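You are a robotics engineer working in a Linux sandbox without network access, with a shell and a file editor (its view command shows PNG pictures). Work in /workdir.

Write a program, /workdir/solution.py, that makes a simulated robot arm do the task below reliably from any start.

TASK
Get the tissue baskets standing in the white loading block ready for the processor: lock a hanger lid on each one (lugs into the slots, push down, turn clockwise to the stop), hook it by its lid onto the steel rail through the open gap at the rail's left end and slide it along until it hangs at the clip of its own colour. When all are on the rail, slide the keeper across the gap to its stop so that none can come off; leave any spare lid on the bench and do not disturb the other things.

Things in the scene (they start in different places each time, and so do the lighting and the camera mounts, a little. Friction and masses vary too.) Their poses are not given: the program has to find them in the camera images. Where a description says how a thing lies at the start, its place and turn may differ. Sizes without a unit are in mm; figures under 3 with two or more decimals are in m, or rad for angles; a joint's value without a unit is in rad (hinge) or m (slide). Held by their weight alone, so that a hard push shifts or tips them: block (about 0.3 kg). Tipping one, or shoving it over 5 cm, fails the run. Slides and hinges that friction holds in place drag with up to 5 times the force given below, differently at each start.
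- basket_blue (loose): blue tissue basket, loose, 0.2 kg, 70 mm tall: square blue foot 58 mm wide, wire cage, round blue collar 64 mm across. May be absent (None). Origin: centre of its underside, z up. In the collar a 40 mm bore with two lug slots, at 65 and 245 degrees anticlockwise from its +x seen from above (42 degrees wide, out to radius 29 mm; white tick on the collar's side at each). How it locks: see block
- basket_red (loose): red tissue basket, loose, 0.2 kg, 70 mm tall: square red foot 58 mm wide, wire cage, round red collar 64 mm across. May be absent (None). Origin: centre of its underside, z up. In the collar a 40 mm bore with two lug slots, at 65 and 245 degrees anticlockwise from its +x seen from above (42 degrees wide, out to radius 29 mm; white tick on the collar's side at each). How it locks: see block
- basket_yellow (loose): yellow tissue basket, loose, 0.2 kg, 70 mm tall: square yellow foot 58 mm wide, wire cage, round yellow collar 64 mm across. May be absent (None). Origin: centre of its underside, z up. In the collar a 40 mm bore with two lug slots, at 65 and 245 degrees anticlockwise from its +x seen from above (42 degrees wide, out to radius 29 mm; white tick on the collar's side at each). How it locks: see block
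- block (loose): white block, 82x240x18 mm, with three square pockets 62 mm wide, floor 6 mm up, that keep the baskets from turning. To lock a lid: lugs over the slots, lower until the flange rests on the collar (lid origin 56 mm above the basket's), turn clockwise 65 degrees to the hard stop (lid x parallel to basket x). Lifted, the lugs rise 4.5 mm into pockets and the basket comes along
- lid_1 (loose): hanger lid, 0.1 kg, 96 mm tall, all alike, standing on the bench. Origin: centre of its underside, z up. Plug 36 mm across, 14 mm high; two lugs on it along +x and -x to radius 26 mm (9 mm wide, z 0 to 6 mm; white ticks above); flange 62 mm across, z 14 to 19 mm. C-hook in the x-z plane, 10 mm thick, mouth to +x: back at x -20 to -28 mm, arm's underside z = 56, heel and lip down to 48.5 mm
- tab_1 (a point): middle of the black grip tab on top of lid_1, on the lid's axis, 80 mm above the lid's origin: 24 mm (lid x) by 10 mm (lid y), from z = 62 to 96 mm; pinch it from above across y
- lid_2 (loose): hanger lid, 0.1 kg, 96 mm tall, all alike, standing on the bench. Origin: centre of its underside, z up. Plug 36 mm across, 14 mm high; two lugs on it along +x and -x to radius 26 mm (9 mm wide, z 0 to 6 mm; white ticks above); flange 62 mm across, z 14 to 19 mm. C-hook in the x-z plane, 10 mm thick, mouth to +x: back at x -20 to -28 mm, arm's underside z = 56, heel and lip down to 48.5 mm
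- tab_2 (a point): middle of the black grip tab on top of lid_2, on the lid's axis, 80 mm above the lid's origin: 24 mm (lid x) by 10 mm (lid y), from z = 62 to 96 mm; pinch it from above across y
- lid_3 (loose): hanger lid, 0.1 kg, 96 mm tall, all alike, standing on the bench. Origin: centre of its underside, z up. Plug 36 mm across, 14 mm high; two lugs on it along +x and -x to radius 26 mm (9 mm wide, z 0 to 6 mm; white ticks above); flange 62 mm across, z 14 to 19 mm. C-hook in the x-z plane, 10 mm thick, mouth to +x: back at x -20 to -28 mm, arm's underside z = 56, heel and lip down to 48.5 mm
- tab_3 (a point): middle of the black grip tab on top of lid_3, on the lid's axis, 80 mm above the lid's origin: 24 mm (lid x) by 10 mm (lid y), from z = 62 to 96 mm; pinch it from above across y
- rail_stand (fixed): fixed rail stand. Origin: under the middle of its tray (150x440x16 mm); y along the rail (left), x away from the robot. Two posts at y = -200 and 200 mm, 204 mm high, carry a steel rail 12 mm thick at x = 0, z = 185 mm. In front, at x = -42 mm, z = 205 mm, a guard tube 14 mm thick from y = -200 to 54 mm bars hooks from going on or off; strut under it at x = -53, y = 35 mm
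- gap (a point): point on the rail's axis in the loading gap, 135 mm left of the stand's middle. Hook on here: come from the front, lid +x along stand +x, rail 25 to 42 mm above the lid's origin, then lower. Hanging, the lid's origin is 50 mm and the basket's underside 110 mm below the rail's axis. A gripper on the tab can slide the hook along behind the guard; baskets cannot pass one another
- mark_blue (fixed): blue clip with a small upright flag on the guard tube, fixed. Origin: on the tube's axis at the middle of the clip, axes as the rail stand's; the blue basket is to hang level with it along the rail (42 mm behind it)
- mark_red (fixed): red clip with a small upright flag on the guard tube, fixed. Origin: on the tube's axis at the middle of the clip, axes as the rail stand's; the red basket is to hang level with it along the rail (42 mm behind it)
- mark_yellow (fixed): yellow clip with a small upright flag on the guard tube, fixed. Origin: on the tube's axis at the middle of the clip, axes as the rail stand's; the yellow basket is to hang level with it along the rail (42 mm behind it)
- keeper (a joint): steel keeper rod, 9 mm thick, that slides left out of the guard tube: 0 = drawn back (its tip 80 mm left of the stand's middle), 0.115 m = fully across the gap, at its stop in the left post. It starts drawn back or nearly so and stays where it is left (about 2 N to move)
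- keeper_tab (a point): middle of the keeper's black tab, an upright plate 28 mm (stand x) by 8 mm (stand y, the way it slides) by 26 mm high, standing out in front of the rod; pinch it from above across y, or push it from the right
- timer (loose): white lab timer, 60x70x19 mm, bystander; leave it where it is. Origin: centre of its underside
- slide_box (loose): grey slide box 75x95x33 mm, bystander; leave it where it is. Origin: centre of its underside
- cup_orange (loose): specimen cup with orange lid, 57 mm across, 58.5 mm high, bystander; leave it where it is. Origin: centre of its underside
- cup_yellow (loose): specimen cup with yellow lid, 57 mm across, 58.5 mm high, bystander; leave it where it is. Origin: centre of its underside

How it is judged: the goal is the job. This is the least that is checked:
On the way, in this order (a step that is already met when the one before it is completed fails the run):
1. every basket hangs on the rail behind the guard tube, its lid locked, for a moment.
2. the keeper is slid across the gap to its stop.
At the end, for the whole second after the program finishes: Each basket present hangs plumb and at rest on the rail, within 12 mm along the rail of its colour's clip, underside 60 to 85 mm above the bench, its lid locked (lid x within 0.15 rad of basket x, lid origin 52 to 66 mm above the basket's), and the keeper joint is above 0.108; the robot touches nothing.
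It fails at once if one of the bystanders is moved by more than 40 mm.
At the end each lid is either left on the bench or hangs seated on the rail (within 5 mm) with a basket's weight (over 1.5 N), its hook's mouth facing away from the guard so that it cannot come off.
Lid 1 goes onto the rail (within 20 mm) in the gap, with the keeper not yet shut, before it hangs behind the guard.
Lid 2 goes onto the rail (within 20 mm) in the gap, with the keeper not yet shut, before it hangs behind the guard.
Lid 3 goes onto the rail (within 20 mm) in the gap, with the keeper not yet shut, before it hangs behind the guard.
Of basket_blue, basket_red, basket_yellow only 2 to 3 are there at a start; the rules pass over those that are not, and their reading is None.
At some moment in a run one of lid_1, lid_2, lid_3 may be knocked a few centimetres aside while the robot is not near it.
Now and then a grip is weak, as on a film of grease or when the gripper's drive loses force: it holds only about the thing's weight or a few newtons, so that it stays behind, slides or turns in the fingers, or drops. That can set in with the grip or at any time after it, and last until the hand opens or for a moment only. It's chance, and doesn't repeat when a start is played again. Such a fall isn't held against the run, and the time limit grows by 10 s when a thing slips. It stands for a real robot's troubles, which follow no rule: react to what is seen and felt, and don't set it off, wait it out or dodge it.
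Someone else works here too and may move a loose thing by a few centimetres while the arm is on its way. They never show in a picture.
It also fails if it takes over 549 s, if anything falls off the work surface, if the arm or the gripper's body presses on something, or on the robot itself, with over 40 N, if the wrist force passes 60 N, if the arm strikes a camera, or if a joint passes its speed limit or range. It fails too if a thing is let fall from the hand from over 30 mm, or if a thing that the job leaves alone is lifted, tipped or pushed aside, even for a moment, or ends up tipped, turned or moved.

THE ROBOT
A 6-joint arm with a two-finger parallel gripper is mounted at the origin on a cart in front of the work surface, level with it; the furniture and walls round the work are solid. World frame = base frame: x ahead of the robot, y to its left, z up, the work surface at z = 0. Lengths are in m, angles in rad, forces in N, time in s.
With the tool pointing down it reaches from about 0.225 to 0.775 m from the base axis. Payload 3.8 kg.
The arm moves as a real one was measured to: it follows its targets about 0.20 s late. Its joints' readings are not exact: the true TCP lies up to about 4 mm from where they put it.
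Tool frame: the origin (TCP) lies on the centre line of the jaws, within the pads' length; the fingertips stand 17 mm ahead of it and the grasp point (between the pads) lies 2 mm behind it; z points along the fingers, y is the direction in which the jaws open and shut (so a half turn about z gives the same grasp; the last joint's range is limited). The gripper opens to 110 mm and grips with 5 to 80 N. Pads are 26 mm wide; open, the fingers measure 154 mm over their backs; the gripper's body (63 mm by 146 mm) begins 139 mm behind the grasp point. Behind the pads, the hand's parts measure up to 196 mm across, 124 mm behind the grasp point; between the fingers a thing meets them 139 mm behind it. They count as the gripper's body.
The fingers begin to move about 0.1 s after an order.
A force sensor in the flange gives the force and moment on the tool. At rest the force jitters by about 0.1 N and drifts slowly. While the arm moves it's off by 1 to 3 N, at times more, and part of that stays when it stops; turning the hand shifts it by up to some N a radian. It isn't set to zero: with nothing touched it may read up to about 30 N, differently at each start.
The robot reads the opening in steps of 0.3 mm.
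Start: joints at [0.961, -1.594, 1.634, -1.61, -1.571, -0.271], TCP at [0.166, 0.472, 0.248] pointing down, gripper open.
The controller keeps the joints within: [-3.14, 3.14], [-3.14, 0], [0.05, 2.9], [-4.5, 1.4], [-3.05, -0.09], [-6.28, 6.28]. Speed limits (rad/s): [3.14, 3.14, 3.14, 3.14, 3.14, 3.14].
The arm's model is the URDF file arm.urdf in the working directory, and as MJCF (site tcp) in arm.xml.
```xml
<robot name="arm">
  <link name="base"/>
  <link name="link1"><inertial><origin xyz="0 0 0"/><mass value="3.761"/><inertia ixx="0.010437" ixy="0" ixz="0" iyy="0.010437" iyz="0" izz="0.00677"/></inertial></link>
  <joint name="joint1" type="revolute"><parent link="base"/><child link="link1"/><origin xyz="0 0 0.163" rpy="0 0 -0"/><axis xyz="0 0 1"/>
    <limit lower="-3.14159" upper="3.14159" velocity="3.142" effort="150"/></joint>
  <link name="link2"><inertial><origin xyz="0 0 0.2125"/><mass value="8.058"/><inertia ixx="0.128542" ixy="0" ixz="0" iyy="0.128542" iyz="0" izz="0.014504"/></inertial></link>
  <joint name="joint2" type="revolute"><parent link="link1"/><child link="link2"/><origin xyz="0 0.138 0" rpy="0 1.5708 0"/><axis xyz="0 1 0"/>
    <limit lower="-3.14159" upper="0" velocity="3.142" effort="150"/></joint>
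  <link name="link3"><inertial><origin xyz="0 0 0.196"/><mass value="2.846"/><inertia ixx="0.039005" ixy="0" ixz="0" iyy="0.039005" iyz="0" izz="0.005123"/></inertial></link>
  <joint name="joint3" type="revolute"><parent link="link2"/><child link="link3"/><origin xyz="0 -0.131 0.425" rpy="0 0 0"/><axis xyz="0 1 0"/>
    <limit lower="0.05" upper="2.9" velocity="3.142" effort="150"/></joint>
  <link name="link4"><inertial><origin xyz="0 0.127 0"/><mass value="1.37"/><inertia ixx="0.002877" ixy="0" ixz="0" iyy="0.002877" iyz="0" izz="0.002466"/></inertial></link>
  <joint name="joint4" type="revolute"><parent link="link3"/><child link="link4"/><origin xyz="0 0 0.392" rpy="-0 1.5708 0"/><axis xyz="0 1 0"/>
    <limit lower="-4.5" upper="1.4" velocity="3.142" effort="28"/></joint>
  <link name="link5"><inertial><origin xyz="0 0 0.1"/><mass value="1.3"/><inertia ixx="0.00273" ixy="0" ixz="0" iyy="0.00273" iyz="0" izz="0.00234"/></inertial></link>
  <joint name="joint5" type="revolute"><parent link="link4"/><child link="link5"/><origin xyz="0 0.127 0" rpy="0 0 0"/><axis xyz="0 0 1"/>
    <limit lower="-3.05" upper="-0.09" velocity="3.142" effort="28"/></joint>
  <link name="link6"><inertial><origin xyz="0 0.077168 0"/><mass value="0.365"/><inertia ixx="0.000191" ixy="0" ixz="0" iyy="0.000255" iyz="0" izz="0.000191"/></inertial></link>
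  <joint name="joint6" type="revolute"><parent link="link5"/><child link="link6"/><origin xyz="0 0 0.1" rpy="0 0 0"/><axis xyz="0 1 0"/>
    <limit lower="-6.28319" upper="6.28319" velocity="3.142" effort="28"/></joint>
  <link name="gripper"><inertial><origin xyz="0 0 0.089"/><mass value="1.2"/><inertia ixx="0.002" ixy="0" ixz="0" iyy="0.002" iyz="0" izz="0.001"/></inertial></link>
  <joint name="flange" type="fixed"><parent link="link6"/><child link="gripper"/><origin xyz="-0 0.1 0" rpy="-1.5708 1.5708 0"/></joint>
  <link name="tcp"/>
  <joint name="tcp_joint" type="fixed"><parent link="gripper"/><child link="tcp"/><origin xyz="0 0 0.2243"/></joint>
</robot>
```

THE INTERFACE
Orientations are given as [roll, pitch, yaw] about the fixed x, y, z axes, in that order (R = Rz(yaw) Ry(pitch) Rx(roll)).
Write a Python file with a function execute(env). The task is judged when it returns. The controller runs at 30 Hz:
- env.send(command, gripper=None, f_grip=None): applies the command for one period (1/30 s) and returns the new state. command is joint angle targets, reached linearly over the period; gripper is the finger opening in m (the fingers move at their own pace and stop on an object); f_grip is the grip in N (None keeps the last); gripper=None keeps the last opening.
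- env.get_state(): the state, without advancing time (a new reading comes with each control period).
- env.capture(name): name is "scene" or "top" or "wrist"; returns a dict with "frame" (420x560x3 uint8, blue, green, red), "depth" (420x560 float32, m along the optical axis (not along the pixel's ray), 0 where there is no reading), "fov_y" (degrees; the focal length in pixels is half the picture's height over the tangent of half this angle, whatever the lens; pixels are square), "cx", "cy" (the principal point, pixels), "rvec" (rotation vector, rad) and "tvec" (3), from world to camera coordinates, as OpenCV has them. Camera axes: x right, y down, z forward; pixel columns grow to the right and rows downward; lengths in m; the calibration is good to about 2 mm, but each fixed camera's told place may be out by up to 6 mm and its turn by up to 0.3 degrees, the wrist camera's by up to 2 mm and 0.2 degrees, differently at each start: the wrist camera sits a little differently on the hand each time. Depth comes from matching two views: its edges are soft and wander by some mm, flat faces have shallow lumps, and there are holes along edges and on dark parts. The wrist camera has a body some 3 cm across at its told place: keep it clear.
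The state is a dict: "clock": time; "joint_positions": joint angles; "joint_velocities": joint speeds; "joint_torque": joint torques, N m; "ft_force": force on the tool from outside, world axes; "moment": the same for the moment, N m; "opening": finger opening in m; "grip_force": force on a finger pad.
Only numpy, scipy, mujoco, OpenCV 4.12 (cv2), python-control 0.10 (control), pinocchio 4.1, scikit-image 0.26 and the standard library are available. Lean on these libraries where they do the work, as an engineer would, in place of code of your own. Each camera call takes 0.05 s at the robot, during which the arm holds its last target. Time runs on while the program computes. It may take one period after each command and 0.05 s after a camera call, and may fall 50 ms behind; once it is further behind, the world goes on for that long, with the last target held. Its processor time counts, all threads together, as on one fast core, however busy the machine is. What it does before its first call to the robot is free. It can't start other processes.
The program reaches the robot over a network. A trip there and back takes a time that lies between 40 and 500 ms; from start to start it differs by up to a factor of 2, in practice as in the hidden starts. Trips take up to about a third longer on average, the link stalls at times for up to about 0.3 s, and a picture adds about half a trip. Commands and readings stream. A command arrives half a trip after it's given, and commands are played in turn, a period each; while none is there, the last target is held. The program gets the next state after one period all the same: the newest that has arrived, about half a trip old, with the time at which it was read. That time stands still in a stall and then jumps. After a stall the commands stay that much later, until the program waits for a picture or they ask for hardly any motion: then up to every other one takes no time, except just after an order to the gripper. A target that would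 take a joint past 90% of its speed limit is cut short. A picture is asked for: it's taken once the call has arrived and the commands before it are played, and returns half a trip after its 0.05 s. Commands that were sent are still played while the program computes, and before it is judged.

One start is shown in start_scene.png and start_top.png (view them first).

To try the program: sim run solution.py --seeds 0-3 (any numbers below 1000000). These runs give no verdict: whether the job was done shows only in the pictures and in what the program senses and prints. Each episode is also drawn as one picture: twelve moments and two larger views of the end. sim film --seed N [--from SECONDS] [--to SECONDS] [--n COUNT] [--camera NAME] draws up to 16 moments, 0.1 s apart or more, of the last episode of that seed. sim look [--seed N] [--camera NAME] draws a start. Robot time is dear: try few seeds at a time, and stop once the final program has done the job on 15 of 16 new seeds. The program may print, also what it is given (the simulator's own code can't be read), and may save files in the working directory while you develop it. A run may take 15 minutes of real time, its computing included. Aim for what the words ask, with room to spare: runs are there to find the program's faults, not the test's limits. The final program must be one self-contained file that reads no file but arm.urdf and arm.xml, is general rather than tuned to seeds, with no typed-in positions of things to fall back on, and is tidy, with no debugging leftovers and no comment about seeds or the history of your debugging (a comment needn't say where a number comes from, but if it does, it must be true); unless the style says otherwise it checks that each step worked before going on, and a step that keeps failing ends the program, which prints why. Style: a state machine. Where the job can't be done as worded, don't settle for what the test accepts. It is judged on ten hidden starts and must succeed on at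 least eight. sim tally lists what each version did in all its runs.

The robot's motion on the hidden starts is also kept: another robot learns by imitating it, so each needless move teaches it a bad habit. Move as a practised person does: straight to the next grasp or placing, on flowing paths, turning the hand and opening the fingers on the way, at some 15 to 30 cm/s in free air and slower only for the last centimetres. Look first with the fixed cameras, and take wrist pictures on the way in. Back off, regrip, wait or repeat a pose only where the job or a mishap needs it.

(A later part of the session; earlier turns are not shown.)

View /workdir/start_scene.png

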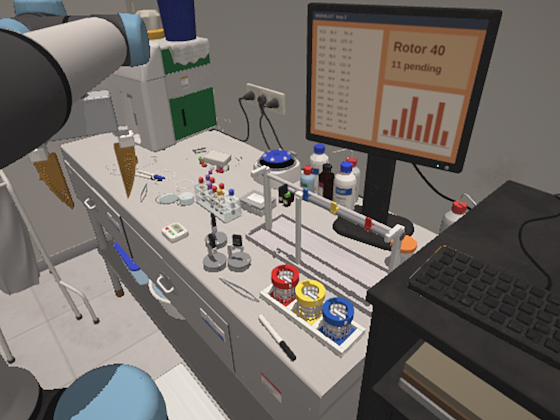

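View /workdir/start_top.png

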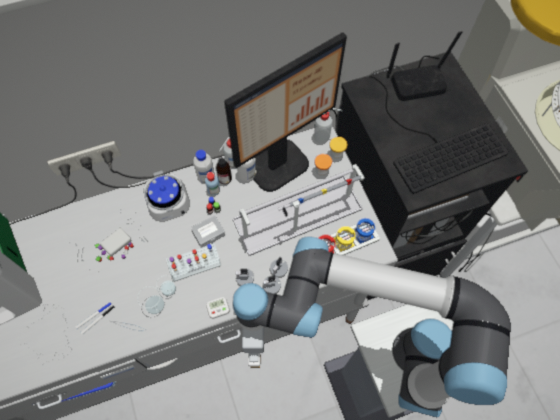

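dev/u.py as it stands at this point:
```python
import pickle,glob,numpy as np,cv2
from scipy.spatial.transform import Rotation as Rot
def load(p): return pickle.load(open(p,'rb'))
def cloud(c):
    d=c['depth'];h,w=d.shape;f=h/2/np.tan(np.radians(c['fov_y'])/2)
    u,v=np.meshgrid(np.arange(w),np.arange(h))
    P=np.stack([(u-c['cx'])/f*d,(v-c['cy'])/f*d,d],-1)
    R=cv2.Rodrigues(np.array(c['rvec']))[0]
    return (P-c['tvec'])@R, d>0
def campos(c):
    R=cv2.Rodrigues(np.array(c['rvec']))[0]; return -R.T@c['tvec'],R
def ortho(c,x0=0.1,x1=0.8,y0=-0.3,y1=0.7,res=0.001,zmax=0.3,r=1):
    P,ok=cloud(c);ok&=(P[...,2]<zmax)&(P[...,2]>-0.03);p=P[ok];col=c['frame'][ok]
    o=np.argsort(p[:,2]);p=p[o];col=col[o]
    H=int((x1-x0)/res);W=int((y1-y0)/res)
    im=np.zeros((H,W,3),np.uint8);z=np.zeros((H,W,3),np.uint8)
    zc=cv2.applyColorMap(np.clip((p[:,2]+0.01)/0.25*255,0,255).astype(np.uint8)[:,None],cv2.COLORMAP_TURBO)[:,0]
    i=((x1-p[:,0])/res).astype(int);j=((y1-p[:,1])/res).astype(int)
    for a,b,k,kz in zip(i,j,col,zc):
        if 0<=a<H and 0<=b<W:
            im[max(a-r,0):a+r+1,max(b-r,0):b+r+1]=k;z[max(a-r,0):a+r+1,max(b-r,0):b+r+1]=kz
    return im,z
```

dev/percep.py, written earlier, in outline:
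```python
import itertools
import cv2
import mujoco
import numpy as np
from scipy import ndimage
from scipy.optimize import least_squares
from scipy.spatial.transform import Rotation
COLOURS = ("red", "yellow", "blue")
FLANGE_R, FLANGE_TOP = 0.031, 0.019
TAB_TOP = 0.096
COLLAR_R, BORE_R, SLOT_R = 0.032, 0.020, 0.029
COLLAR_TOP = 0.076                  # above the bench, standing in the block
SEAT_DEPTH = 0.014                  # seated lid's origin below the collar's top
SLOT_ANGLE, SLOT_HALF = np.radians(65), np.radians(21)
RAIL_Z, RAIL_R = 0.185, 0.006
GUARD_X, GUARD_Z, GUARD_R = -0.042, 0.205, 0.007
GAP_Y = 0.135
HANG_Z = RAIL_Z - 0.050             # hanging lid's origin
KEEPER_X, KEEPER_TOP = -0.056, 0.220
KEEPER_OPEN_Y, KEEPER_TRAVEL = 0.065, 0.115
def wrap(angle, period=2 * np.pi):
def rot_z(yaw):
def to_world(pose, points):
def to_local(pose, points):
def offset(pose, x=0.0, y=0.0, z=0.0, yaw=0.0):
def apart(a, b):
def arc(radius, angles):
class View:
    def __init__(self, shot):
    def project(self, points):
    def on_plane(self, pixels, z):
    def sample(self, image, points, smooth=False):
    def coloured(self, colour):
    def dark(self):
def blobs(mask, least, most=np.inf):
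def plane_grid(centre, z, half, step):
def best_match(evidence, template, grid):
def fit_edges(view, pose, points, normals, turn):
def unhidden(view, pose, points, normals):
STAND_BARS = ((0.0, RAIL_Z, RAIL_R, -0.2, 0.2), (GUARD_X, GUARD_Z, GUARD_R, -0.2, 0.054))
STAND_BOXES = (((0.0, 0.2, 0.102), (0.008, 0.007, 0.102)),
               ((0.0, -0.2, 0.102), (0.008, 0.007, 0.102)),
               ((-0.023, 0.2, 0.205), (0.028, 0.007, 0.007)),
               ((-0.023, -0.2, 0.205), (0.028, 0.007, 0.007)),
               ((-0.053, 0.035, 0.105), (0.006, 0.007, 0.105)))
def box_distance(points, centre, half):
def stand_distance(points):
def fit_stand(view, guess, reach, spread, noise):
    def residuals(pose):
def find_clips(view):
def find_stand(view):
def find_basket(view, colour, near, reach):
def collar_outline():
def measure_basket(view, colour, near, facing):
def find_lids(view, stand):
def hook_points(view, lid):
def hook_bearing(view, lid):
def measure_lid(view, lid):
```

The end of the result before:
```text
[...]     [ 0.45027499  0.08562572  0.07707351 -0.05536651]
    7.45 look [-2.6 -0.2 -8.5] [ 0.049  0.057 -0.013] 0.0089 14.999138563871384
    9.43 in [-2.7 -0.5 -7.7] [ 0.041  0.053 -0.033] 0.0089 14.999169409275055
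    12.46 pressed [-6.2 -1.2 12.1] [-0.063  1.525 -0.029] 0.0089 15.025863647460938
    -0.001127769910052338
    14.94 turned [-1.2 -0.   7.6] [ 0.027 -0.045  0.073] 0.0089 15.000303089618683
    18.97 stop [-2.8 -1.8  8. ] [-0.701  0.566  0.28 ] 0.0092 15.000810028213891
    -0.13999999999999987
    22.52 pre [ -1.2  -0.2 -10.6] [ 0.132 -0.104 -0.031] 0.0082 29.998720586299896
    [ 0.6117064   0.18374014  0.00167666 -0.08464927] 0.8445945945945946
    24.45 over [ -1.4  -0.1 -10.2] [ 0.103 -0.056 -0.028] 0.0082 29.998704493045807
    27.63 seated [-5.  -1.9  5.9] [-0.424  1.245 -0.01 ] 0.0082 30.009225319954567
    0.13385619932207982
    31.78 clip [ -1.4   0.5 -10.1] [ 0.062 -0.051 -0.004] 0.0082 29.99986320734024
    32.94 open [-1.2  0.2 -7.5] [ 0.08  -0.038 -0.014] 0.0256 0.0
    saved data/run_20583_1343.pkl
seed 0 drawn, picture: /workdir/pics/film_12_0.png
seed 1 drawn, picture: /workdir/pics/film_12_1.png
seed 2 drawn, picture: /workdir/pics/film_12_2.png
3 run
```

```bash
cd /workdir; sim film --seed 0 --from 5.5 --to 9.5 --n 12 --camera wrist; cd dev; cat > lg.py <<'E'
import sys
from u import load
from percep import *
exec(open('motion.py').read())
np.set_printoptions(precision=4,suppress=True,linewidth=190)
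import os;os.chdir('..')
d=load(sys.argv[1])
class E:
    def get_state(s):return d['log'][0][3]
a=Arm(E());t0,t1,st=float(sys.argv[2]),float(sys.argv[3]),int(sys.argv[4])
for q,g,f,s in d['log'][::st]:
    if t0<=s['clock']<=t1: print('%.2f'%s['clock'],a.hand_at(q)[:4],a.hand_at(s['joint_positions'])[:4],s['ft_force'].round(1),s['moment'].round(2),g,'%.4f %.1f'%(s['opening'],s['grip_force']))
E
python lg.py data/run_20597_1339.pkl 5.8 8.6 2;python lg.py data/run_20575_1340.pkl 11.5 21.5 5;python lg.py data/run_20575_1340.pkl 26 32 4
```

View /workdir/pics/film_12_1.png

```text
picture: /workdir/pics/part_0_0.png
5.84 [0.3718 0.3808 0.1125 2.846 ] [0.3683 0.3767 0.1716 3.3528] [ 7.7  0.7 -8.3] [ 0.11 -0.25  0.06] 0.03 0.0300 0.0
5.92 [0.3718 0.3808 0.1068 2.8427] [0.3687 0.3771 0.1672 3.3018] [ 7.8  0.7 -7.3] [ 0.09 -0.26  0.06] 0.03 0.0300 0.0
5.98 [0.3718 0.3808 0.1014 2.8423] [0.369  0.3775 0.1628 3.2517] [ 7.7  1.4 -7.4] [ 0.12 -0.26  0.07] 0.03 0.0300 0.0
6.05 [0.3718 0.3808 0.0961 2.8423] [0.3694 0.3779 0.1583 3.2001] [ 7.2  0.6 -7.7] [ 0.1  -0.26  0.07] 0.03 0.0300 0.0
6.08 [0.3718 0.3808 0.0912 2.8423] [0.3696 0.3781 0.156  3.1731] [ 7.4  1.4 -8.5] [ 0.09 -0.27  0.07] 0.03 0.0300 0.0
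6.15 [0.3718 0.3808 0.0878 2.8423] [0.37   0.3786 0.1511 3.1168] [ 7.1  0.4 -7.5] [ 0.07 -0.3   0.07] 0.03 0.0300 0.0
6.25 [0.3718 0.3808 0.0865 2.8423] [0.3705 0.3792 0.1441 3.0386] [ 6.4 -0.6 -7.7] [ 0.07 -0.28  0.06] 0.03 0.0300 0.0
6.33 [0.3718 0.3808 0.0864 2.8423] [0.3709 0.3797 0.1387 2.9832] [ 6.4 -1.5 -6.7] [ 0.05 -0.28  0.06] 0.03 0.0300 0.0
6.38 [0.3718 0.3808 0.0864 2.8423] [0.3712 0.38   0.1339 2.9445] [ 7.2 -1.2 -8.1] [ 0.03 -0.31  0.06] 0 0.0300 0.0
6.45 [0.3718 0.3808 0.0864 2.8423] [0.3715 0.3803 0.128  2.9082] [ 7.2 -0.6 -8.4] [ 0.05 -0.3   0.07] 0 0.0300 0.0
6.52 [0.3718 0.3808 0.0864 2.8423] [0.3717 0.3805 0.1219 2.8819] [ 6.1 -2.1 -8.9] [ 0.03 -0.31  0.08] 0 0.0300 0.0
6.59 [0.3718 0.3808 0.0864 2.8423] [0.3718 0.3807 0.1152 2.863 ] [ 7.  -1.5 -9. ] [ 0.03 -0.29  0.07] 0 0.0300 0.0
6.66 [0.3718 0.3808 0.0864 2.8423] [0.3718 0.3808 0.1095 2.8535] [ 8.5 -1.1 -8.2] [ 0.04 -0.31  0.06] 0 0.0300 0.0
6.72 [0.3718 0.3808 0.0864 2.8423] [0.3719 0.3808 0.1039 2.8482] [ 8.1 -1.6 -7.7] [ 0.02 -0.33  0.06] 0 0.0300 0.0
6.74 [0.3718 0.3808 0.0864 2.8423] [0.3719 0.3808 0.1025 2.8473] [ 7.2 -1.4 -8. ] [ 0.02 -0.3   0.06] 0 0.0300 0.0
6.81 [0.3718 0.3808 0.0864 2.8423] [0.3719 0.3808 0.0974 2.8449] [ 7.7 -2.2 -8.7] [ 0.02 -0.31  0.06] 0 0.0300 0.0
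6.91 [0.3718 0.3808 0.0864 2.8423] [0.3718 0.3808 0.0914 2.8432] [ 6.7 -0.9 -8.2] [ 0.03 -0.3   0.06] 0 0.0300 0.0
6.99 [0.3718 0.3808 0.0864 2.8423] [0.3718 0.3808 0.0887 2.8427] [ 7.7 -1.3 -8.3] [ 0.02 -0.3   0.05] 0 0.0269 0.0
7.06 [0.3718 0.3808 0.0864 2.8423] [0.3718 0.3808 0.0876 2.8425] [ 7.3 -1.6 -7.8] [ 0.03 -0.3   0.08] 0 0.0092 6.6
7.12 [0.3718 0.3808 0.0865 2.8423] [0.372  0.3809 0.0873 2.8424] [ 5.6 -2.6  0.2] [-0.33  0.19  0.06] 0 0.0089 15.0
7.18 [0.3718 0.3808 0.0876 2.8423] [0.3721 0.381  0.0873 2.8423] [ 5.1 -2.3  1.9] [-0.39  0.29  0.07] 0 0.0089 15.0
7.23 [0.3718 0.3808 0.0913 2.8423] [0.3722 0.381  0.0872 2.8423] [ 5.5 -2.4  2.6] [-0.43  0.34  0.05] 0 0.0089 15.0
7.30 [0.3718 0.3808 0.0984 2.8423] [0.372  0.3809 0.0868 2.8423] [ 7.3 -1.5 -7.9] [-0.01 -0.29  0.07] 0 0.0095 8.3
7.37 [0.3718 0.3808 0.109  2.8423] [0.3719 0.3808 0.0865 2.8423] [ 7.4 -1.2 -7.9] [ 0.02 -0.35  0.07] 0 0.0095 7.4
7.41 [0.3718 0.3808 0.1232 2.8423] [0.3719 0.3808 0.0865 2.8423] [ 7.1 -1.6 -7.4] [ 0.02 -0.32  0.07] 0 0.0095 7.4
7.47 [0.3718 0.3808 0.1402 2.8422] [0.3719 0.3808 0.0864 2.8423] [ 7.6 -1.4 -7.9] [ 0.04 -0.32  0.08] 0 0.0095 7.4
7.58 [0.372  0.3804 0.1579 2.8383] [0.3719 0.3808 0.0864 2.8423] [ 7.5 -1.4 -7.6] [ 0.02 -0.34  0.08] 0 0.0095 7.4
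7.66 [0.3725 0.3785 0.1733 2.8218] [0.3719 0.3808 0.0864 2.8423] [ 7.5 -1.2 -7.7] [ 0.03 -0.33  0.07] 0 0.0095 7.4
7.72 [0.3736 0.3746 0.1846 2.7855] [0.3719 0.3808 0.0865 2.8423] [ 8.  -1.1 -8.4] [ 0.09 -0.37  0.07] 0 0.0095 7.4
7.78 [0.3754 0.3681 0.1919 2.7265] [0.3718 0.3807 0.0867 2.8423] [ 7.8 -1.  -9.9] [ 0.04 -0.33  0.07] 0 0.0095 7.4
7.86 [0.3779 0.3591 0.1954 2.6447] [0.3717 0.3807 0.0881 2.8423] [ 7.7 -1.4 -8.8] [ 0.05 -0.34  0.07] 0 0.0095 7.4
7.92 [0.3809 0.3484 0.1965 2.5472] [0.3717 0.3807 0.0897 2.8423] [ 7.3  0.  -9.6] [ 0.07 -0.32  0.07] 0 0.0095 7.4
7.98 [0.384  0.3371 0.1966 2.444 ] [0.3717 0.3807 0.0935 2.8422] [  6.7  -1.7 -10.8] [ 0.05 -0.33  0.08] 0 0.0092 7.4
8.05 [0.3872 0.3257 0.1966 2.3406] [0.3717 0.3807 0.1001 2.8422] [  7.2  -0.6 -11.7] [ 0.03 -0.31  0.07] 0 0.0092 7.4
8.12 [0.3904 0.3144 0.1967 2.2372] [0.3718 0.3808 0.1113 2.8422] [  6.4  -1.3 -10.2] [ 0.01 -0.28  0.07] 0 0.0075 7.4
8.19 [0.3936 0.3031 0.1967 2.1338] [0.3721 0.3808 0.1245 2.8418] [ 7.1 -0.2 -9.2] [ 0.03 -0.32  0.08] 0 0.0020 0.0
8.26 [0.3967 0.2917 0.1968 2.0304] [0.3724 0.3807 0.1396 2.8389] [ 8.6 -1.7 -9.2] [ 0.09 -0.31  0.07] 0 0.0007 0.0
8.32 [0.3999 0.2804 0.1969 1.927 ] [0.3729 0.3798 0.1547 2.8289] [ 7.4 -3.2 -7.7] [ 0.1  -0.28  0.07] 0 0.0003 0.0
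8.38 [0.4031 0.269  0.1969 1.8235] [0.3734 0.3782 0.1651 2.8134] [ 6.7 -2.1 -8.5] [ 0.13 -0.27  0.07] 0 0.0003 0.0
8.44 [0.4063 0.2577 0.197  1.7201] [0.3744 0.3743 0.1766 2.7785] [ 5.9 -1.4 -7.9] [ 0.15 -0.27  0.07] 0 0.0003 0.0
8.50 [0.4094 0.2463 0.197  1.6167] [0.3758 0.3693 0.184  2.7327] [ 7.  -0.7 -7.9] [ 0.13 -0.26  0.06] 0 0.0003 0.0
8.58 [0.4126 0.235  0.1971 1.5133] [0.3784 0.3593 0.1907 2.6437] [ 6.9 -1.3 -9.3] [ 0.08 -0.26  0.06] 0 0.0003 0.0
11.54 [0.457  0.1682 0.1502 1.2708] [0.4569 0.1682 0.1507 1.2708] [-4.   1.4 -2.7] [-0.03  0.04  0.06] 0 0.0089 15.0
11.71 [0.457  0.1682 0.1499 1.2708] [0.4569 0.1682 0.1505 1.2708] [-3.7  1.2 -2.9] [-0.03  0.04  0.06] 0 0.0089 15.0
11.85 [0.457  0.1682 0.1496 1.2708] [0.4569 0.1682 0.1504 1.2708] [-3.8  1.  -2.6] [-0.01  0.05  0.06] 0 0.0089 15.0
12.05 [0.457  0.1682 0.1493 1.2708] [0.4569 0.1682 0.1502 1.2708] [-4.2  0.9 -2.2] [-0.03  0.1   0.07] 0 0.0089 15.0
12.17 [0.457  0.1682 0.1489 1.2708] [0.457  0.1682 0.1501 1.2708] [-4.6  0.9 -0.9] [-0.06  0.25  0.06] 0 0.0089 15.0
12.38 [0.457  0.1682 0.1486 1.2708] [0.4571 0.1682 0.1499 1.2708] [-5.   0.9  2.2] [-0.03  0.4   0.06] 0 0.0089 15.0
12.53 [0.457  0.1682 0.1483 1.2708] [0.4572 0.1683 0.1498 1.2708] [-5.9  0.9  5.5] [-0.04  0.66  0.08] 0 0.0089 15.0
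12.72 [0.457  0.1682 0.1483 1.2708] [0.4573 0.1683 0.1497 1.2708] [-6.9  1.   9.9] [-0.09  0.93  0.06] 0 0.0089 15.0
12.88 [0.457  0.1682 0.1483 1.2708] [0.4575 0.1683 0.1496 1.2708] [-7.2  1.3 12.9] [-0.12  1.13  0.06] 0 0.0089 15.0
13.03 [0.457  0.1682 0.1483 1.2708] [0.4576 0.1683 0.1495 1.2709] [-7.9  1.1 15.2] [-0.13  1.27  0.07] 0 0.0089 15.0
13.21 [0.457  0.1682 0.1483 1.2708] [0.4576 0.1683 0.1495 1.2709] [-7.9  0.9 16. ] [-0.12  1.31  0.06] 0 0.0089 15.0
13.38 [0.457  0.1682 0.1483 1.2708] [0.4576 0.1683 0.1495 1.2709] [-7.8  1.4 15.8] [-0.12  1.33  0.06] 0 0.0089 15.0
13.53 [0.457  0.1682 0.1483 1.2698] [0.4576 0.1683 0.1495 1.2709] [-7.9  1.  16.1] [-0.13  1.32  0.06] 0 0.0089 15.0
13.70 [0.457  0.1682 0.1483 1.2152] [0.4576 0.1683 0.1495 1.2709] [-7.9  0.9 15.5] [-0.13  1.33  0.06] 0 0.0089 15.0
13.87 [0.457  0.1682 0.1483 1.0779] [0.4576 0.1683 0.1495 1.2709] [-7.5  1.3 15.7] [-0.13  1.31  0.06] 0 0.0089 15.0
14.04 [0.457  0.1682 0.1483 0.9351] [0.4576 0.1683 0.1495 1.2671] [-7.5  0.8 16.1] [-0.14  1.27  0.08] 0 0.0089 15.0
14.19 [0.457  0.1682 0.1483 0.7922] [0.4576 0.1683 0.1495 1.2285] [-6.   1.7 14. ] [0.21 1.   0.12] 0 0.0089 15.0
14.38 [0.457  0.1682 0.1483 0.6494] [0.4576 0.1685 0.1494 1.1116] [-6.7  3.4 13.4] [0.57 0.9  0.16] 0 0.0089 15.0
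14.51 [0.457  0.1682 0.1483 0.5065] [0.4576 0.1685 0.1494 1.0104] [-5.8  4.4 11.9] [0.5  0.85 0.16] 0 0.0089 15.0
14.70 [0.457  0.1682 0.1483 0.3637] [0.4576 0.1685 0.1494 0.8511] [-4.1  3.3 12.3] [0.41 0.78 0.15] 0 0.0089 15.0
14.87 [0.457  0.1682 0.1483 0.2523] [0.4576 0.1684 0.1494 0.709 ] [-4.6  2.6 12.6] [0.29 0.72 0.14] 0 0.0089 15.0
15.04 [0.457  0.1682 0.1483 0.2363] [0.4576 0.1684 0.1494 0.5591] [-3.2  2.5 12.1] [0.17 0.66 0.15] 0 0.0089 15.0
15.21 [0.457  0.1682 0.1483 0.2363] [0.4576 0.1683 0.1494 0.4166] [-3.1  1.7 10.9] [0.06 0.55 0.14] 0 0.0089 15.0
15.38 [0.457  0.1682 0.1483 0.2363] [0.4577 0.1683 0.1494 0.2948] [-1.2  1.2 12.1] [-0.01  0.51  0.12] 0 0.0089 15.0
15.53 [0.457  0.1682 0.1483 0.2363] [0.4577 0.1683 0.1494 0.2517] [-1.9  2.  11.4] [-0.02  0.51  0.13] 0 0.0089 15.0
15.71 [0.457  0.1682 0.1483 0.2363] [0.4577 0.1683 0.1494 0.2392] [-2.3  2.  11.4] [-0.01  0.48  0.13] 0 0.0089 15.0
15.88 [0.457  0.1682 0.1483 0.2363] [0.4577 0.1683 0.1494 0.237 ] [-1.8  1.8 11.4] [-0.01  0.5   0.13] 0 0.0089 15.0
16.02 [0.457  0.1682 0.1483 0.236 ] [0.4577 0.1683 0.1494 0.2366] [-1.7  1.9 11.7] [-0.03  0.51  0.15] 0 0.0089 15.0
16.20 [0.457  0.1682 0.1483 0.2302] [0.4577 0.1683 0.1494 0.2365] [-2.3  1.8 11.4] [-0.03  0.5   0.15] 0 0.0089 15.0
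16.38 [0.457  0.1682 0.1483 0.2175] [0.4577 0.1683 0.1494 0.2365] [-2.   1.7 12.1] [-0.02  0.5   0.15] 0 0.0089 15.0
16.54 [0.457  0.1682 0.1483 0.2032] [0.4577 0.1683 0.1494 0.2358] [-2.3  1.7 11.8] [-0.03  0.5   0.15] 0 0.0089 15.0
16.72 [0.457  0.1682 0.1483 0.1889] [0.4577 0.1683 0.1494 0.2307] [-1.9  2.2 11.8] [-0.01  0.48  0.13] 0 0.0089 15.0
16.86 [0.457  0.1682 0.1483 0.1746] [0.4577 0.1683 0.1494 0.2221] [-1.7  2.  11.4] [-0.01  0.49  0.14] 0 0.0089 15.0
17.04 [0.457  0.1682 0.1483 0.1603] [0.4577 0.1683 0.1494 0.2076] [-1.9  1.4 11.5] [-0.01  0.49  0.14] 0 0.0089 15.0
17.22 [0.457  0.1682 0.1483 0.146 ] [0.4577 0.1683 0.1494 0.1932] [-1.7  1.9 11.7] [-0.02  0.48  0.14] 0 0.0089 15.0
17.37 [0.457  0.1682 0.1483 0.1317] [0.4577 0.1683 0.1494 0.1806] [-1.1  1.4 11.1] [-0.01  0.49  0.13] 0 0.0089 15.0
17.53 [0.457  0.1682 0.1483 0.1175] [0.4577 0.1683 0.1494 0.1664] [-1.   1.8 11.6] [-0.02  0.49  0.14] 0 0.0089 15.0
17.70 [0.457  0.1682 0.1483 0.1032] [0.4577 0.1683 0.1494 0.1521] [-1.1  2.3 11.4] [-0.    0.49  0.14] 0 0.0089 15.0
17.87 [0.457  0.1682 0.1483 0.0889] [0.4577 0.1683 0.1494 0.1378] [-0.8  2.  12. ] [-0.01  0.49  0.14] 0 0.0089 15.0
18.03 [0.457  0.1682 0.1483 0.0746] [0.4577 0.1683 0.1494 0.1236] [-1.3  1.8 11.8] [-0.02  0.49  0.13] 0 0.0089 15.0
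18.22 [0.457  0.1682 0.1483 0.0603] [0.4577 0.1683 0.1494 0.1078] [-1.   1.6 12.3] [-0.01  0.48  0.12] 0 0.0089 15.0
18.38 [0.457  0.1682 0.1483 0.046 ] [0.4577 0.1683 0.1494 0.0936] [-1.3  2.  12. ] [-0.02  0.47  0.14] 0 0.0089 15.0
18.54 [0.457  0.1682 0.1483 0.0317] [0.4577 0.1683 0.1494 0.08  ] [-1.3  1.7 12.1] [0.03 0.48 0.15] 0 0.0089 15.0
18.69 [0.457  0.1682 0.1483 0.0175] [0.4577 0.1683 0.1494 0.0672] [-0.5  1.8 11.6] [0.12 0.47 0.16] 0 0.0089 15.0
18.88 [0.457  0.1682 0.1483 0.004 ] [0.4577 0.1683 0.1494 0.0508] [-0.8  1.8 11.8] [0.14 0.46 0.19] 0 0.0089 15.0
19.02 [ 0.457   0.1682  0.1483 -0.0029] [0.4577 0.1684 0.1493 0.0394] [-0.9  1.7 11.4] [0.14 0.49 0.24] 0 0.0089 15.0
19.21 [ 0.457   0.1682  0.1483 -0.0037] [0.4576 0.1684 0.1493 0.023 ] [-1.5  1.9 11.6] [0.19 0.66 0.26] 0 0.0092 15.0
19.38 [ 0.457   0.1682  0.1483 -0.0037] [0.4576 0.1684 0.1493 0.0096] [-1.7  1.8 11.9] [0.25 0.83 0.29] 0 0.0092 15.0
19.54 [ 0.457   0.1682  0.1483 -0.0037] [0.4575 0.1684 0.1493 0.0007] [-1.9  1.5 11.8] [0.24 0.86 0.31] 0 0.0092 15.0
19.72 [ 0.457   0.1682  0.1483 -0.0037] [ 0.4576  0.1684  0.1493 -0.0025] [-0.9  2.4 11. ] [0.28 0.42 0.3 ] 0 0.0092 15.0
19.88 [ 0.457   0.1682  0.1483 -0.0037] [ 0.4576  0.1684  0.1493 -0.0031] [-0.3  2.3 10.8] [0.28 0.4  0.31] 0 0.0092 15.0
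20.02 [ 0.457   0.1682  0.1483 -0.0037] [ 0.4576  0.1684  0.1493 -0.0032] [-0.6  2.4 10.4] [0.29 0.4  0.31] 0 0.0092 15.0
20.76 [ 0.457   0.1682  0.1496 -0.0037] [ 0.4576  0.1684  0.1493 -0.0033] [-0.7  2.2 11. ] [0.28 0.41 0.3 ] 0 0.0092 15.0
20.93 [ 0.457   0.1682  0.1645 -0.0037] [ 0.4576  0.1684  0.1493 -0.0033] [-0.4  2.  10.6] [0.29 0.4  0.3 ] 0 0.0092 15.0
21.10 [ 0.457   0.1682  0.1893 -0.0037] [ 0.4577  0.1683  0.1493 -0.0034] [ 0.1  1.3 10.2] [0.08 0.13 0.28] 0 0.0085 30.0
21.28 [ 0.457   0.1682  0.2143 -0.0037] [ 0.457   0.1681  0.1501 -0.0035] [ 1.8  1.3 -6.9] [-0.06 -0.34  0.21] 0 0.0082 30.0
21.44 [ 0.4571  0.1688  0.2394 -0.0033] [ 0.4568  0.1682  0.1599 -0.0036] [ 1.2  0.8 -7.7] [-0.01 -0.29  0.14] 0 0.0082 30.0
26.08 [0.6043 0.3154 0.2245 0.0711] [0.6041 0.3154 0.2259 0.0711] [ 0.7  1.4 -4.5] [0.01 0.   0.02] 0 0.0078 30.0
26.21 [0.6043 0.3154 0.2241 0.0711] [0.6042 0.3154 0.2254 0.0711] [ 1.   1.8 -4.8] [ 0.01 -0.    0.03] 0 0.0078 30.0
26.32 [0.6043 0.3154 0.2237 0.0711] [0.6042 0.3154 0.225  0.0711] [ 0.8  1.5 -4.7] [0.01 0.01 0.03] 0 0.0078 30.0
26.47 [0.6043 0.3154 0.2233 0.0711] [0.6042 0.3154 0.2246 0.0711] [ 0.4  1.8 -5.1] [0.   0.01 0.02] 0 0.0078 30.0
26.60 [0.6043 0.3154 0.2229 0.0711] [0.6042 0.3154 0.2242 0.0711] [ 0.4  1.7 -4.8] [ 0.01 -0.    0.03] 0 0.0078 30.0
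26.73 [0.6043 0.3154 0.2225 0.0711] [0.6042 0.3154 0.2238 0.0711] [ 0.3  1.4 -3.5] [0.   0.07 0.03] 0 0.0078 30.0
26.80 [0.6043 0.3154 0.2221 0.0711] [0.6042 0.3154 0.2237 0.0711] [-0.3  1.  -2. ] [-0.07  0.15  0.03] 0 0.0078 30.0
27.01 [0.6043 0.3154 0.2219 0.0711] [0.6043 0.3154 0.2235 0.0711] [-0.7  1.1  1.6] [-0.2   0.39  0.03] 0 0.0078 30.0
27.14 [0.6043 0.3154 0.2219 0.0711] [0.6043 0.3154 0.2234 0.0711] [-1.   0.8  3.2] [-0.27  0.52  0.02] 0 0.0078 30.0
27.27 [0.6043 0.3154 0.2219 0.0711] [0.6044 0.3154 0.2234 0.0711] [-0.8  0.7  4.8] [-0.33  0.61  0.02] 0 0.0078 30.0
27.40 [0.6043 0.3154 0.2219 0.0711] [0.6044 0.3154 0.2233 0.071 ] [-1.2  0.6  6.9] [-0.4   0.73  0.02] 0 0.0078 30.0
27.54 [0.6043 0.3154 0.2219 0.0711] [0.6045 0.3154 0.2232 0.0711] [-1.3  0.3  8.9] [-0.46  0.88  0.03] 0 0.0078 30.0
27.67 [0.6043 0.3154 0.2219 0.0711] [0.6045 0.3154 0.2231 0.0711] [-2.1  0.   9.7] [-0.48  0.92  0.03] 0 0.0078 30.0
27.82 [0.6043 0.3154 0.2219 0.0711] [0.6045 0.3154 0.2231 0.0711] [-2.   0.1  9.7] [-0.49  0.94  0.04] 0 0.0078 30.0
27.94 [0.6043 0.3154 0.2219 0.0711] [0.6045 0.3154 0.2231 0.0711] [-1.9  0.5  9.7] [-0.48  0.93  0.04] 0 0.0078 30.0
28.03 [0.6043 0.3152 0.2235 0.0711] [0.6045 0.3154 0.2231 0.071 ] [-1.9  0.   9.8] [-0.49  0.93  0.04] 0 0.0078 30.0
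28.20 [0.6047 0.3087 0.2255 0.0711] [0.6045 0.3154 0.2231 0.0711] [-2.1  0.3  9.7] [-0.49  0.93  0.05] 0 0.0078 30.0
28.33 [0.6057 0.2958 0.2255 0.0711] [0.6045 0.3154 0.2231 0.0711] [-1.8 -0.2  9.4] [-0.49  0.93  0.04] 0 0.0078 30.0
28.48 [0.6066 0.2825 0.2255 0.0711] [0.6044 0.3154 0.2232 0.0711] [-1.6  0.5  6.3] [-0.3   0.74  0.03] 0 0.0078 30.0
28.62 [0.6076 0.2692 0.2255 0.0711] [0.6043 0.3142 0.2238 0.0713] [ 0.3  2.5 -4.8] [ 0.19 -0.02  0.03] 0 0.0078 30.0
28.73 [0.6085 0.2559 0.2255 0.0711] [0.6046 0.309  0.2244 0.0714] [-0.5  2.6 -4.8] [0.15 0.03 0.03] 0 0.0078 30.0
28.88 [0.6095 0.2426 0.2255 0.0711] [0.6055 0.2969 0.225  0.0712] [ 0.6  2.2 -4.3] [0.02 0.01 0.04] 0 0.0078 30.0
29.00 [0.6104 0.2293 0.2255 0.0711] [0.6064 0.2851 0.2251 0.0711] [ 1.2  2.6 -4.3] [-0.01 -0.    0.04] 0 0.0078 30.0
29.14 [0.6113 0.216  0.2255 0.0711] [0.6074 0.2717 0.2252 0.0711] [ 0.6  2.  -5.2] [0.03 0.   0.03] 0 0.0078 30.0
29.27 [0.6123 0.2027 0.2255 0.0711] [0.6083 0.2586 0.2252 0.0711] [-0.2  2.2 -5.1] [0.01 0.   0.03] 0 0.0078 30.0
29.41 [0.6132 0.1894 0.2255 0.0711] [0.6092 0.2453 0.2252 0.0711] [ 0.7  3.2 -5.1] [0.01 0.01 0.04] 0 0.0078 30.0
29.54 [0.6142 0.1761 0.2255 0.0711] [0.6102 0.232  0.2252 0.0711] [ 0.6  2.  -5.7] [0.   0.01 0.05] 0 0.0078 30.0
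29.64 [0.6151 0.1628 0.2255 0.0711] [0.6109 0.2221 0.2252 0.0711] [ 1.   2.1 -5.6] [0.01 0.01 0.04] 0 0.0078 30.0
29.77 [0.6161 0.1495 0.2255 0.0711] [0.6118 0.2096 0.2252 0.0711] [-0.4  2.4 -5.2] [-0.    0.01  0.03] 0 0.0078 30.0
29.94 [0.617  0.1362 0.2255 0.0711] [0.613  0.1922 0.2252 0.0711] [ 0.8  2.5 -5. ] [ 0.01 -0.01  0.03] 0 0.0078 30.0
30.07 [0.618  0.1229 0.2255 0.0711] [0.6139 0.1797 0.2252 0.0711] [ 0.8  2.5 -4.6] [0.01 0.   0.05] 0 0.0078 30.0
30.21 [0.6189 0.1096 0.2255 0.0711] [0.6149 0.1656 0.2252 0.0711] [ 0.3  2.6 -5.8] [0.01 0.01 0.03] 0 0.0078 30.0
30.33 [0.6199 0.0963 0.2255 0.0711] [0.6158 0.1531 0.2252 0.0711] [ 0.9  1.8 -4.6] [ 0.02 -0.    0.04] 0 0.0078 30.0
30.43 [0.6208 0.083  0.2255 0.0711] [0.6165 0.1431 0.2252 0.0711] [ 1.6  1.7 -5. ] [0.01 0.01 0.02] 0 0.0078 30.0
30.62 [0.6218 0.0697 0.2255 0.0711] [0.6178 0.1249 0.2252 0.0711] [ 0.6  1.5 -3.8] [-0.   -0.    0.03] 0 0.0078 30.0
30.75 [0.6227 0.0564 0.2255 0.0711] [0.6188 0.1116 0.2252 0.0711] [-0.9  1.9 -5.4] [0.01 0.01 0.06] 0 0.0078 30.0
30.87 [0.6237 0.0431 0.2255 0.0711] [0.6196 0.0999 0.2252 0.0711] [-0.5  1.1 -5. ] [0.01 0.01 0.05] 0 0.0078 30.0
30.99 [0.6245 0.0314 0.2253 0.0711] [0.6205 0.0875 0.2252 0.0711] [ 1.1  0.9 -5.3] [0.01 0.01 0.03] 0 0.0078 30.0
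31.13 [0.6247 0.0281 0.2237 0.0711] [0.6215 0.0733 0.2252 0.0711] [ 0.7  2.  -5.7] [ 0.01 -0.    0.02] 0 0.0078 30.0
31.26 [0.6247 0.0281 0.2235 0.0711] [0.6224 0.0609 0.2252 0.0711] [ 0.5  2.4 -4.5] [-0.01  0.    0.02] 0 0.0078 30.0
31.42 [0.6247 0.0281 0.2235 0.0711] [0.6235 0.0452 0.2252 0.071 ] [ 0.5  1.6 -3.9] [-0.06  0.01  0.04] 0 0.0078 30.0
31.55 [0.6247 0.0281 0.2235 0.0711] [0.6242 0.0346 0.2247 0.0708] [ 0.5  1.4 -4.7] [-0.15 -0.02  0.04] 0 0.0078 30.0
31.68 [0.6247 0.0281 0.2235 0.0711] [0.6245 0.0301 0.2238 0.0708] [ 0.5  1.9 -5.7] [-0.07  0.01  0.03] 0 0.0078 30.0
31.82 [0.6247 0.0281 0.2235 0.0711] [0.6246 0.0286 0.2235 0.071 ] [-0.   2.4 -3. ] [0.11 0.02 0.03] 0 0.0078 30.0
```

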